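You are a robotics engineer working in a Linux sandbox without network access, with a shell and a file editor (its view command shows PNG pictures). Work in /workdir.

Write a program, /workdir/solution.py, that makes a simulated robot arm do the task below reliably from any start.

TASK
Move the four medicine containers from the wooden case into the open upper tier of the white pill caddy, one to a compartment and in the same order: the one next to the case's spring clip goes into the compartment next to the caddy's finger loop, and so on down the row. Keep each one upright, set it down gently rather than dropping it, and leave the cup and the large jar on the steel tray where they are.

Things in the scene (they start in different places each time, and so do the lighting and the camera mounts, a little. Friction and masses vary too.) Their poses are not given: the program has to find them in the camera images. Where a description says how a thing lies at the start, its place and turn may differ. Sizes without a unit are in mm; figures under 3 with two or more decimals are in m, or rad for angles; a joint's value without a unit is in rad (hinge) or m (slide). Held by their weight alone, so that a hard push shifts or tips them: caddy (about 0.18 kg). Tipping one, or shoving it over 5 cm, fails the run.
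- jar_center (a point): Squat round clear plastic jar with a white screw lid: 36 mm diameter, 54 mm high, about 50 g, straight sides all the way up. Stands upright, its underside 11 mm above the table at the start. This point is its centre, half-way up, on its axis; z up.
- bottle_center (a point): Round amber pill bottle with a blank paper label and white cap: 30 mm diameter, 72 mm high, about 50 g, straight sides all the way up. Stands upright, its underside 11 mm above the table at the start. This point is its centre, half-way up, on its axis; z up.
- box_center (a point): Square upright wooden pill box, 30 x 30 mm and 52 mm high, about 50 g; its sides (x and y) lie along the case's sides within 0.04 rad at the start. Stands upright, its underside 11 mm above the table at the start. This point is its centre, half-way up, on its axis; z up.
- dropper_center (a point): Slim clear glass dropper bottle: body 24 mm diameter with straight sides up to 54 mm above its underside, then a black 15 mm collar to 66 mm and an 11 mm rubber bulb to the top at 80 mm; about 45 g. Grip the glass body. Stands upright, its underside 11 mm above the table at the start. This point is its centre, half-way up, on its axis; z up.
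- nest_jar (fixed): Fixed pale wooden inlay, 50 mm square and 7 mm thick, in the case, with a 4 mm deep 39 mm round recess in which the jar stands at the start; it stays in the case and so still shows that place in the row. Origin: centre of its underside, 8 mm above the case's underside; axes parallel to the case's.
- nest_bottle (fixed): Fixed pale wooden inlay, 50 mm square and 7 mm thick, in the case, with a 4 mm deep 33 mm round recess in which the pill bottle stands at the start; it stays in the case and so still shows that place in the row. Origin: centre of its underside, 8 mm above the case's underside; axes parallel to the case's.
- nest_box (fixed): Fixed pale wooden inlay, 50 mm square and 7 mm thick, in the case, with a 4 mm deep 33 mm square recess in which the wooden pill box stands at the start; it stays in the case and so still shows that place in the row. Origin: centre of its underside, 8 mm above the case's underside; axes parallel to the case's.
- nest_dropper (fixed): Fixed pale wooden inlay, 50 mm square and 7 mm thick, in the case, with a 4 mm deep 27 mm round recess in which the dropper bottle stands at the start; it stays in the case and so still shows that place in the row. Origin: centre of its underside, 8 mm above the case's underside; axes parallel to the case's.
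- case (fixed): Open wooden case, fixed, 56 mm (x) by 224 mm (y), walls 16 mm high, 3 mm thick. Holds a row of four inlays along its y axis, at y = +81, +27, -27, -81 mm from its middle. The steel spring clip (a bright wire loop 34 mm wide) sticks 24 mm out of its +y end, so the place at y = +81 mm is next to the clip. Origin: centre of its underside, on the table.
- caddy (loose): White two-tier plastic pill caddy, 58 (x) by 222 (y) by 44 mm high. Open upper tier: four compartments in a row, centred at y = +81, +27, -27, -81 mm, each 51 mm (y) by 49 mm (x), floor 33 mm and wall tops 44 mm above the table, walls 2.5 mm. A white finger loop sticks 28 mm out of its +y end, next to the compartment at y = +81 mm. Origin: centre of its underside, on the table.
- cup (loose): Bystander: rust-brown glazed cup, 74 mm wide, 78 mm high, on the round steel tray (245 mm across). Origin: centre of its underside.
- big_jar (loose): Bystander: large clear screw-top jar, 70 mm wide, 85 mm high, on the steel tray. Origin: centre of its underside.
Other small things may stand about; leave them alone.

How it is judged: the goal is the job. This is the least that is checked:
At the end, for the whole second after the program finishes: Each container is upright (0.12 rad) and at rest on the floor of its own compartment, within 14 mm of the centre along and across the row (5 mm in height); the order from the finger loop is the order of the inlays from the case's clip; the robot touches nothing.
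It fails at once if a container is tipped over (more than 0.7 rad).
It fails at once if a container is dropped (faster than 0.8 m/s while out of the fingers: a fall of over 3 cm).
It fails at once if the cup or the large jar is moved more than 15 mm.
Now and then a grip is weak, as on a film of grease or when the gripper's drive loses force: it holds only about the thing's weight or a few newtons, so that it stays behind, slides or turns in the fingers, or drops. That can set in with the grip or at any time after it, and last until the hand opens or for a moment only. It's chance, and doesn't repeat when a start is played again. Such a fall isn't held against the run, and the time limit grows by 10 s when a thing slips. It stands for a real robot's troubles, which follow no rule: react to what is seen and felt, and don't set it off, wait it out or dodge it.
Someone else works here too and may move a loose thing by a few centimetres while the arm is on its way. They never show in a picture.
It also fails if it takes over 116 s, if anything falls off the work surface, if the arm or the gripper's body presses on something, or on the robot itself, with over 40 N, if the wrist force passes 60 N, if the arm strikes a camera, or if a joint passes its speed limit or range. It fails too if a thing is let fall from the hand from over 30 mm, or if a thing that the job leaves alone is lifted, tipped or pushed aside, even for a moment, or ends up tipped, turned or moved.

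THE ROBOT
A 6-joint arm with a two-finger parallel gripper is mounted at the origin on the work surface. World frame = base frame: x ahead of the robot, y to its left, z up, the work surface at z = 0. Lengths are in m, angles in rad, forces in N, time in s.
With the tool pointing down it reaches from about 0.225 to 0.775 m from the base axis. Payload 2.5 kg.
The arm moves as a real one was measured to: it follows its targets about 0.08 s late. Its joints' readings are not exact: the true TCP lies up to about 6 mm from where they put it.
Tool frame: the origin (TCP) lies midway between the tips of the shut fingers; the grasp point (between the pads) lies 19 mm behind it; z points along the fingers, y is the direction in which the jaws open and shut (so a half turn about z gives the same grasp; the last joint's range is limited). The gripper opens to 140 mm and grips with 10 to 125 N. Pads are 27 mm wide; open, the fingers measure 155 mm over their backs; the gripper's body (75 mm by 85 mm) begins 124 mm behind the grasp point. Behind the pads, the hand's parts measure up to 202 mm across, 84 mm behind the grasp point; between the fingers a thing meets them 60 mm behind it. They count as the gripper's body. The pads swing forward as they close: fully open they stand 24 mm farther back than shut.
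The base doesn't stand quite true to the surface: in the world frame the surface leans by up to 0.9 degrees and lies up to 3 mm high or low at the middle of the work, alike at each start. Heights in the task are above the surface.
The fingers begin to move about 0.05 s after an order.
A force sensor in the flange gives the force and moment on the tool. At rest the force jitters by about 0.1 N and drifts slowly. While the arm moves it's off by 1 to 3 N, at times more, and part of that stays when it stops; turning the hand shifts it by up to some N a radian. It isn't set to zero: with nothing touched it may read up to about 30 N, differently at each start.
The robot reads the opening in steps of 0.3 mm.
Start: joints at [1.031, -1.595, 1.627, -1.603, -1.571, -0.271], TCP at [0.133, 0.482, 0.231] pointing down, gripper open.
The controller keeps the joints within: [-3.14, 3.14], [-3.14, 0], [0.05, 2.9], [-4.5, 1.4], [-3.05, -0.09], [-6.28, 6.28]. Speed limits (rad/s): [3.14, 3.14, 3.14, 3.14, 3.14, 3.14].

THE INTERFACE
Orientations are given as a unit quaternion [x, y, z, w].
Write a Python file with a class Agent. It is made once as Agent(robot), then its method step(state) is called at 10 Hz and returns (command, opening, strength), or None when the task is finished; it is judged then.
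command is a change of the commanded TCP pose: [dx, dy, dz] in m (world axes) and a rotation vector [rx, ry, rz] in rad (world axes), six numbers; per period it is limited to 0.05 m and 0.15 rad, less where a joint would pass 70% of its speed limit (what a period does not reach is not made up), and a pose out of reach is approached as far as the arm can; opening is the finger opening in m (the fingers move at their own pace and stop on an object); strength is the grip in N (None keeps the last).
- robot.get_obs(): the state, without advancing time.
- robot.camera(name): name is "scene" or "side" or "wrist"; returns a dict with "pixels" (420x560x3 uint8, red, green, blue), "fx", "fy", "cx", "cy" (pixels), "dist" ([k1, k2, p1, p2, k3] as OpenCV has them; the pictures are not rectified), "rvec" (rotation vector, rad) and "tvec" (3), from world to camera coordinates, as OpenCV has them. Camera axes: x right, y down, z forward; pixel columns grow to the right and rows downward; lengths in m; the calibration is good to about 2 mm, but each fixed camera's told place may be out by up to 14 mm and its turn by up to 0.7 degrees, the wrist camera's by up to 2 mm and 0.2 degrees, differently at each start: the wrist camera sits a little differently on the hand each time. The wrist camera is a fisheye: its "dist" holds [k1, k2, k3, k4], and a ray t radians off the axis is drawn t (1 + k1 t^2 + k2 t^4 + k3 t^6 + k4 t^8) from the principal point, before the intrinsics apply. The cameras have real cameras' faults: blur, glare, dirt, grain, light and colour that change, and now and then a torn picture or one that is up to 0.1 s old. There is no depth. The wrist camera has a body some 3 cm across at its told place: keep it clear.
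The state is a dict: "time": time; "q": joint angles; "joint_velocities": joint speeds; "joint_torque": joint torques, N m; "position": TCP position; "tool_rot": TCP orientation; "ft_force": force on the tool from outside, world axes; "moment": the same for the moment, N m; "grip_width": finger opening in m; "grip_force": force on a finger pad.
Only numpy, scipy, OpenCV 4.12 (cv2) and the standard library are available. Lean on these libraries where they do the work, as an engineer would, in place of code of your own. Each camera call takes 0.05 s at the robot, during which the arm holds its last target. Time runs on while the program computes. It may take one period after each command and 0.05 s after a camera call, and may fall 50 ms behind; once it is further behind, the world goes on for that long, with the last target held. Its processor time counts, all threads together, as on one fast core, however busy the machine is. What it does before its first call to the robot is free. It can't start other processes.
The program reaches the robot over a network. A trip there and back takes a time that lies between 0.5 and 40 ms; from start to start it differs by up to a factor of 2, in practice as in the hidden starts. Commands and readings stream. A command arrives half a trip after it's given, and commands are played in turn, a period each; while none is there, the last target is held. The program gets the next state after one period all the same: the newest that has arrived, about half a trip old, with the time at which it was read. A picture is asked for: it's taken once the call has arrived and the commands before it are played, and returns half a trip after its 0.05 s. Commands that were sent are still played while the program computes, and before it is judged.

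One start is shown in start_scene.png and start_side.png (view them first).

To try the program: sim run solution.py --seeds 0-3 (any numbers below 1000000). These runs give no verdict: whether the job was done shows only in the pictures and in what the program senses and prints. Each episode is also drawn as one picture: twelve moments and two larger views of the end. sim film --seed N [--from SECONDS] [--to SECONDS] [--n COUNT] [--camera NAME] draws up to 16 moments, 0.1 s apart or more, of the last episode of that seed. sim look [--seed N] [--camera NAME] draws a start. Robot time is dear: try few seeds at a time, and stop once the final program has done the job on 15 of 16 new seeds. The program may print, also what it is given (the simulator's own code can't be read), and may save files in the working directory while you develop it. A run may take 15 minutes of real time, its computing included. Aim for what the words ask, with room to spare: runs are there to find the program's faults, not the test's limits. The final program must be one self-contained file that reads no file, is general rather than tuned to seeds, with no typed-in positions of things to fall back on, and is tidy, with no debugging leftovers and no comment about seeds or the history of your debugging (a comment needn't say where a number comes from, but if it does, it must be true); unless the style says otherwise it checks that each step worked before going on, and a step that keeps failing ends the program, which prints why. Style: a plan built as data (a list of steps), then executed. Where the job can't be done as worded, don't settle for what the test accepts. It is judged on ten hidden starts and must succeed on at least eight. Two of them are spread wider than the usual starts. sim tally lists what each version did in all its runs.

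View /workdir/start_scene.png

View /workdir/start_side.png

```bash
cd /workdir; ls -la; sim --help; sim run --help; sim film --help; sim look --help; nproc; python3 -c "import numpy,scipy,cv2;print(numpy.__version__,scipy.__version__,cv2.__version__)"; pip list 2>/dev/null
```

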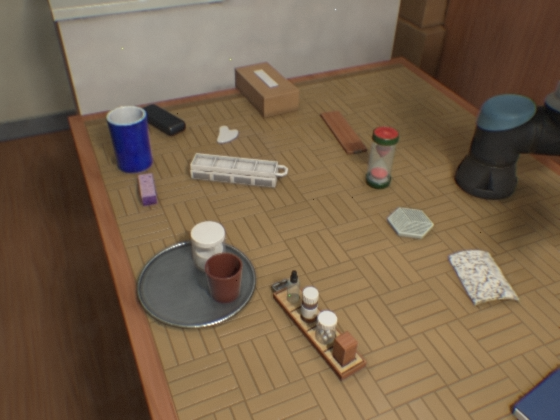

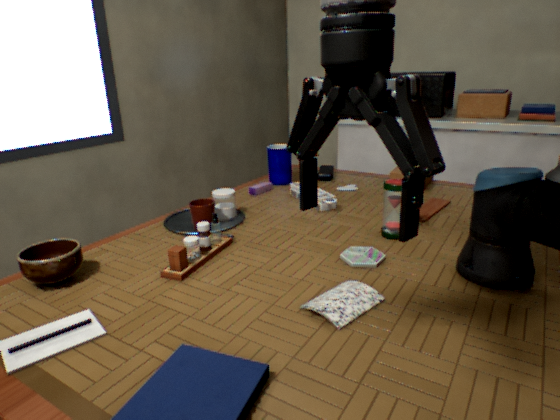

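```text
total 636
drwxr-xr-x  3 agent agent   4096 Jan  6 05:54 .
drwxr-xr-x 23 root  root    4096 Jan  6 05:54 ..
drwxr-xr-x  2 agent agent   4096 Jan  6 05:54 pics
-rw-r--r--  1 agent agent 308858 Jan  1  1970 start_scene.png
-rw-r--r--  1 agent agent 324287 Jan  1  1970 start_side.png
usage: sim [-h] {run,look,film,tally} ...

positional arguments:
  {run,look,film,tally}

options:
  -h, --help            show this help message and exit
usage: sim run [-h] [--seeds SEEDS] [--film] program

positional arguments:
  program

options:
  -h, --help     show this help message and exit
  --seeds SEEDS
  --film
usage: sim film [-h] [--seed SEED] [--from START] [--to STOP] [--n N]
                [--camera CAMERA]

options:
  -h, --help       show this help message and exit
  --seed SEED
  --from START
  --to STOP
  --n N
  --camera CAMERA
usage: sim look [-h] [--seed SEED] [--camera CAMERA]

options:
  -h, --help       show this help message and exit
  --seed SEED
  --camera CAMERA
4
2.3.5 1.16.1 4.12.0
```

```bash
cd /workdir; for s in 1 2 3 4 5 6 7 8; do sim look --seed $s --camera scene; done; sim look --seed 1 --camera wrist; ls pics; sim tally
```

```text
picture: /workdir/pics/look_1.png
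picture: /workdir/pics/look_2.png
picture: /workdir/pics/look_3.png
picture: /workdir/pics/look_4.png
picture: /workdir/pics/look_5.png
picture: /workdir/pics/look_6.png
picture: /workdir/pics/look_7.png
picture: /workdir/pics/look_8.png
picture: /workdir/pics/look_9.png
look_1.png
look_2.png
look_3.png
look_4.png
look_5.png
look_6.png
look_7.png
look_8.png
look_9.png
no runs yet
```

```bash
cd /workdir; python3 -c "
import cv2,numpy as np
im=[cv2.imread(f'pics/look_{i}.png') for i in range(1,10)]
print([i.shape for i in im])
cv2.imwrite('m.png',np.vstack([np.hstack(im[i*3:i*3+3]) for i in range(3)]))"
```

View /workdir/m.png

```text
[(420, 560, 3), (420, 560, 3), (420, 560, 3), (420, 560, 3), (420, 560, 3), (420, 560, 3), (420, 560, 3), (420, 560, 3), (420, 560, 3)]
```

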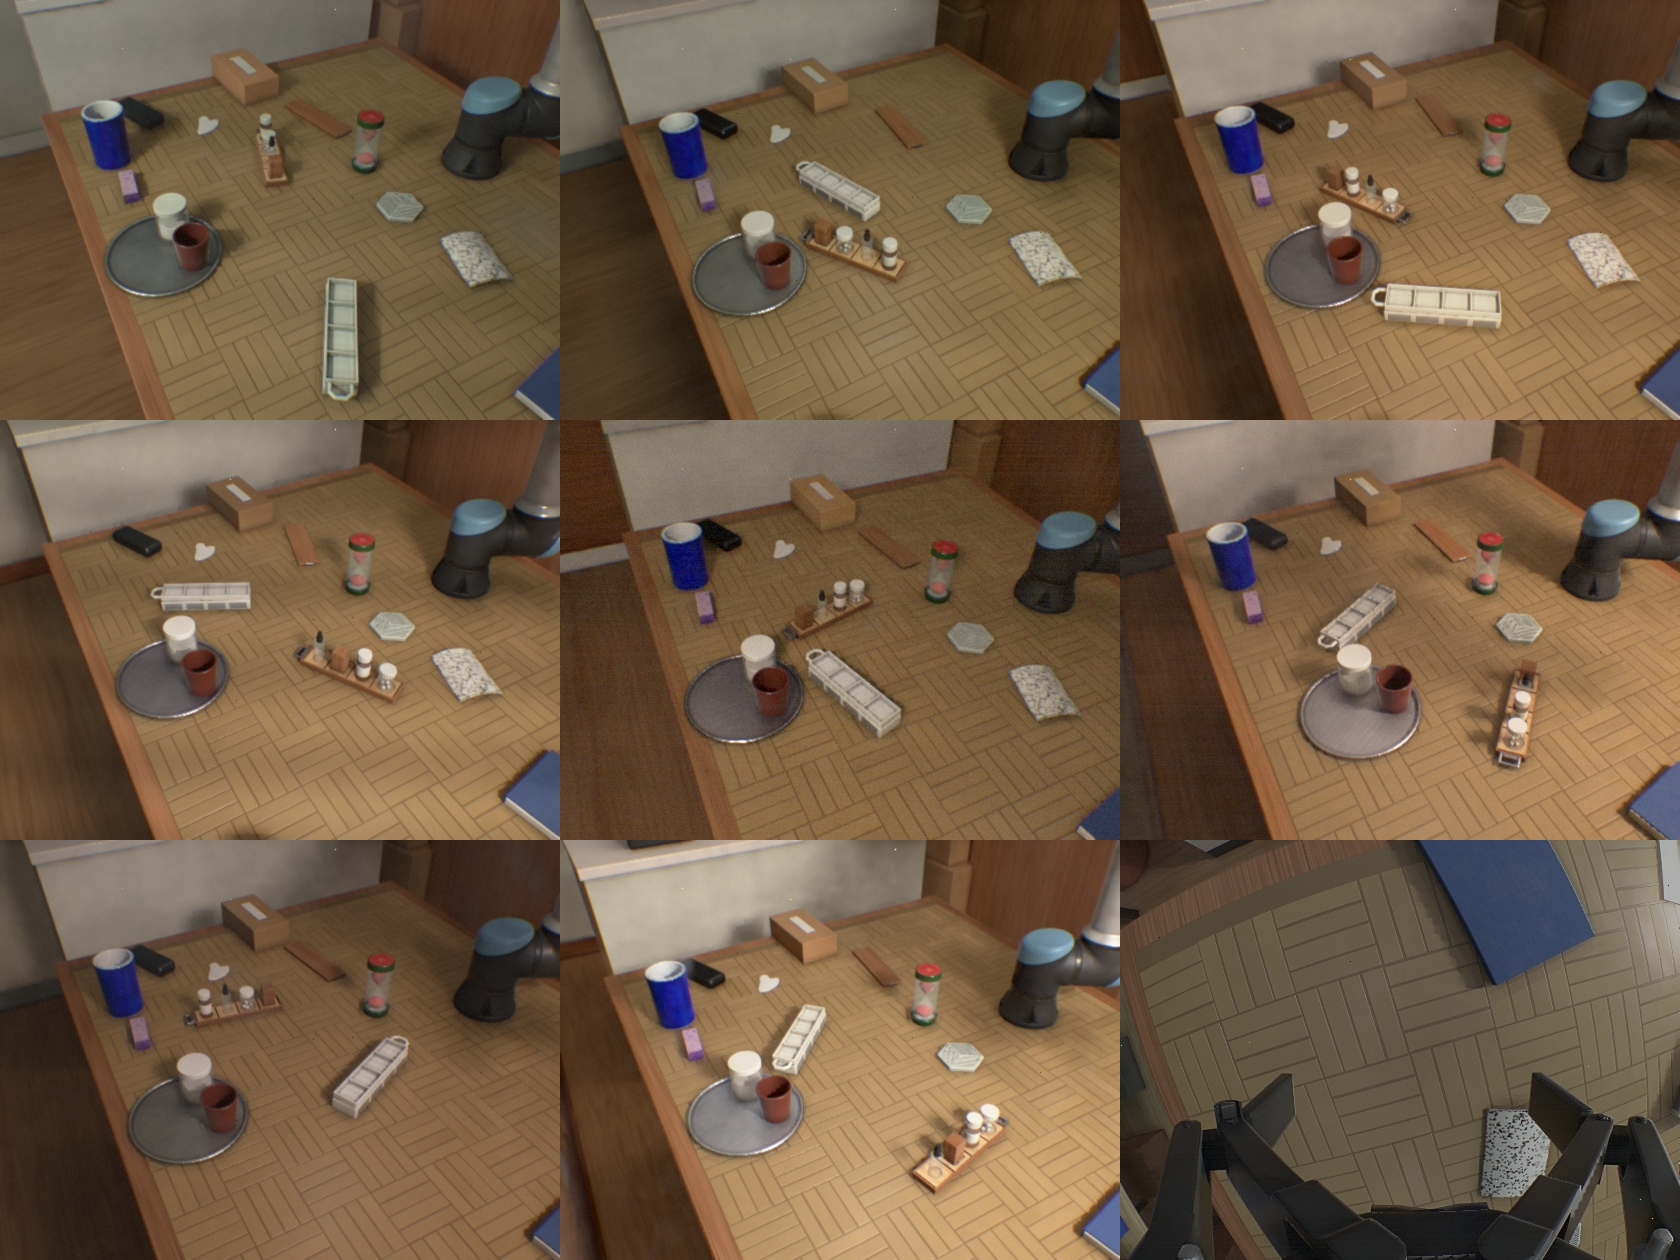

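```bash
cd /workdir; mkdir -p data; cat > probe.py <<'E'
import numpy as np, pickle, time, os
from scipy.spatial.transform import Rotation as R
np.set_printoptions(precision=4,suppress=True)
class Agent:
    def __init__(s,robot):
        s.r=robot; s.g=s.run(); s.log=[]
    def step(s,st):
        s.st=st
        return next(s.g,None)
    def shot(s,n):
        c=s.r.camera(n); o=s.r.get_obs(); s.log.append((n,c,o)); return c
    def move(s,p,rot,op,v=0.035):
        d=np.array(p)-s.p; rv=(rot*s.R.inv()).as_rotvec()
        n=int(max(np.linalg.norm(d)/v,np.linalg.norm(rv)/0.1,1)*1.5)+1
        u=np.linspace(0,1,n+1);u=u*u*(3-2*u)
        for k in np.diff(u): yield np.r_[d*k,rv*k],op,20
        s.p=np.array(p);s.R=rot
        for k in range(4): yield np.zeros(6),op,20
    def run(s):
        st=s.st; print(st)
        s.p=np.array(st['position']);s.R=R.from_quat(st['tool_rot']);print(s.R.as_matrix())
        for n in('scene','side','wrist'):
            c=s.shot(n);Rc=R.from_rotvec(np.ravel(c['rvec']));C=-Rc.inv().apply(np.ravel(c['tvec']))
            print(n,{k:v for k,v in c.items() if k!='pixels'},C)
        print('cam in tool',s.R.inv().apply(C-s.p),(s.R.inv()*Rc.inv()).as_matrix())
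        down=lambda a:R.from_euler('z',a)*R.from_euler('x',np.pi)
        y0=np.arctan2(s.R.as_matrix()[1,0],s.R.as_matrix()[0,0]);print('yaw',y0)
        for p,a in(([.38,.25,.25],y0-.6),([.42,0,.25],y0-1.3),([.40,-.2,.25],y0-1.3),([.42,-.2,.17],y0-1.3),([.42,0.,.17],y0-1.3),([.42,.2,.17],y0-1.3)):
            yield from s.move(p,down(a),.14)
            s.shot('wrist');s.shot('scene');print(s.st['time'],s.st['position'],s.st['q'],s.st['ft_force'])
        for op in (.07,.05,.03,0):
            for k in range(10):
                yield np.zeros(6),op,20
                print(s.st['time'],s.st['grip_width'],s.st['grip_force'],s.st['position'])
            s.shot('wrist');s.shot('side')
        pickle.dump(s.log,open('data/probe_%d.pkl'%len(os.listdir('data')),'wb'))
E
sim run probe.py --seeds 2; ls data
```

```text
seed 2: ran (14.65 s, 0.05 s of it while the program computed)
  peaks (forces smoothed over 0.04 s; joint_speed as a share of its limit): {'wrist_N': 2.4, 'joint_speed': 0.27}
  printed:
    {'time': 0.0, 'q': array([ 1.0307, -1.5945,  1.6272, -1.6035, -1.5708, -0.2713]), 'joint_velocities': array([-0.0003, -0.0003,  0.0003,  0.0004,  0.0002, -0.0008]), 'joint_torque': array([ -0.2762, -22.5871, -23.6747,  -2.6657,  -0.0377,  -0.0333]), 'position': array([0.1328, 0.4821, 0.2312]), 'tool_rot': array([ 0.7955,  0.606 , -0.    ,  0.    ]), 'ft_force': array([ -0.6739,  -6.0224, -24.3201]), 'moment': array([ 0.1866,  0.3411, -0.0889]), 'grip_force': 0.0, 'grip_width': 0.140112}
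    [[ 0.2656  0.9641  0.    ]
     [ 0.9641 -0.2656 -0.    ]
     [-0.      0.     -1.    ]]
    scene {'fx': 535.85, 'fy': 535.85, 'cx': 279.5, 'cy': 207.28333333333333, 'dist': array([0.0297, 0.    , 0.    , 0.    , 0.    ]), 'rvec': array([ 0.6417,  2.6193, -1.1911]), 'tvec': array([ 0.5125, -0.1251,  1.4288])} [0.986  0.7931 0.8476]
    side {'fx': 403.42750000000007, 'fy': 403.2991666666667, 'cx': 281.775, 'cy': 209.22583333333333, 'dist': array([ 0.0076, -0.0499, -0.0001, -0.0005,  0.0331]), 'rvec': array([ 0.6596, -2.258 ,  1.5664]), 'tvec': array([0.4742, 0.1782, 0.89  ])} [-0.0106  0.9059  0.4775]
    wrist {'fx': 366.8875, 'fy': 366.625, 'cx': 279.5, 'cy': 209.5, 'dist': array([-0.012,  0.   ,  0.   ,  0.   ]), 'rvec': array([-2.9103,  0.3932,  0.0388]), 'tvec': array([0.009 , 0.4635, 0.5617])} [0.1416 0.5509 0.4548]
    cam in tool [ 0.0687 -0.0098 -0.2236] [[ 0.0003 -0.9788 -0.2048]
     [ 1.      0.0001  0.0013]
     [-0.0013 -0.2048  0.9788]]
    yaw 1.3020000000444985
    2.0583 [0.38 0.25 0.25] [ 0.2829 -1.7058  1.681  -1.546  -1.5708 -0.4192] [ -1.431   -6.8636 -25.2427]
    3.6583 [ 0.42 -0.    0.25] [-0.3247 -1.7929  1.7513 -1.5292 -1.5708 -0.3267] [ -1.32    -6.8598 -24.3229]
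    5.0667 [ 0.4  -0.2   0.25] [-0.768  -1.7248  1.6969 -1.543  -1.5708 -0.7699] [ -1.7385  -6.765  -24.7385]
    5.9667 [ 0.42 -0.2   0.17] [-0.7366 -1.6646  1.85   -1.7562 -1.5708 -0.7386] [ -2.3206  -7.4115 -23.4582]
    7.375 [ 0.42 -0.    0.17] [-0.3247 -1.7807  1.9467 -1.7369 -1.5708 -0.3268] [ -2.7317  -7.2566 -24.4662]
    8.775 [0.42 0.2  0.17] [ 0.1522 -1.6646  1.85   -1.7562 -1.5708  0.1502] [ -1.9035  -8.0169 -24.5138]
    8.9833 0.130104 0.0 [0.42 0.2  0.17]
    9.0833 0.105084 0.0 [0.42 0.2  0.17]
    9.1833 0.080064 0.0 [0.42 0.2  0.17]
    9.2833 0.070056 0.0 [0.42 0.2  0.17]
    9.3833 0.070056 0.0 [0.42 0.2  0.17]
    9.4833 0.070056 0.0 [0.42 0.2  0.17]
    9.5833 0.070056 0.0 [0.42 0.2  0.17]
    9.6833 0.070056 0.0 [0.42 0.2  0.17]
    9.7833 0.070056 0.0 [0.42 0.2  0.17]
    9.8833 0.070056 0.0 [0.42 0.2  0.17]
    10.0833 0.060048 0.0 [0.42 0.2  0.17]
    10.1833 0.050039999999999994 0.0 [0.42 0.2  0.17]
    10.2833 0.050039999999999994 0.0 [0.42 0.2  0.17]
    10.3833 0.050039999999999994 0.0 [0.42 0.2  0.17]
    10.4833 0.050039999999999994 0.0 [0.42 0.2  0.17]
    10.5833 0.050039999999999994 0.0 [0.42 0.2  0.17]
    10.6833 0.050039999999999994 0.0 [0.42 0.2  0.17]
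    10.7833 0.050039999999999994 0.0 [0.42 0.2  0.17]
    10.8833 0.050039999999999994 0.0 [0.42 0.2  0.17]
    10.9833 0.050039999999999994 0.0 [0.42 0.2  0.17]
    11.1917 0.040032 0.0 [0.42 0.2  0.17]
    11.2917 0.030024 0.0 [0.42 0.2  0.17]
    11.3917 0.030024 0.0 [0.42 0.2  0.17]
    11.4917 0.030024 0.0 [0.42 0.2  0.17]
    11.5917 0.030024 0.0 [0.42 0.2  0.17]
    11.6917 0.030024 0.0 [0.42 0.2  0.17]
    11.7917 0.030024 0.0 [0.42 0.2  0.17]
    11.8917 0.030024 0.0 [0.42 0.2  0.17]
    11.9917 0.030024 0.0 [0.42 0.2  0.17]
    12.0917 0.030024 0.0 [0.42 0.2  0.17]
    12.2917 0.020016 0.0 [0.42 0.2  0.17]
    12.3917 0.000278 0.0 [0.42 0.2  0.17]
    12.4917 0.0 0.0 [0.42 0.2  0.17]
    12.5917 0.0 0.0 [0.42 0.2  0.17]
    12.6917 0.0 0.0 [0.42 0.2  0.17]
    12.7917 0.0 0.0 [0.42 0.2  0.17]
    12.8917 0.0 0.0 [0.42 0.2  0.17]
    12.9917 0.0 0.0 [0.42 0.2  0.17]
    13.0917 0.0 0.0 [0.42 0.2  0.17]
    13.1917 0.0 0.0 [0.42 0.2  0.17]
seed 2 drawn, picture: /workdir/pics/film_1_2.png
1 run
probe_0.pkl
```

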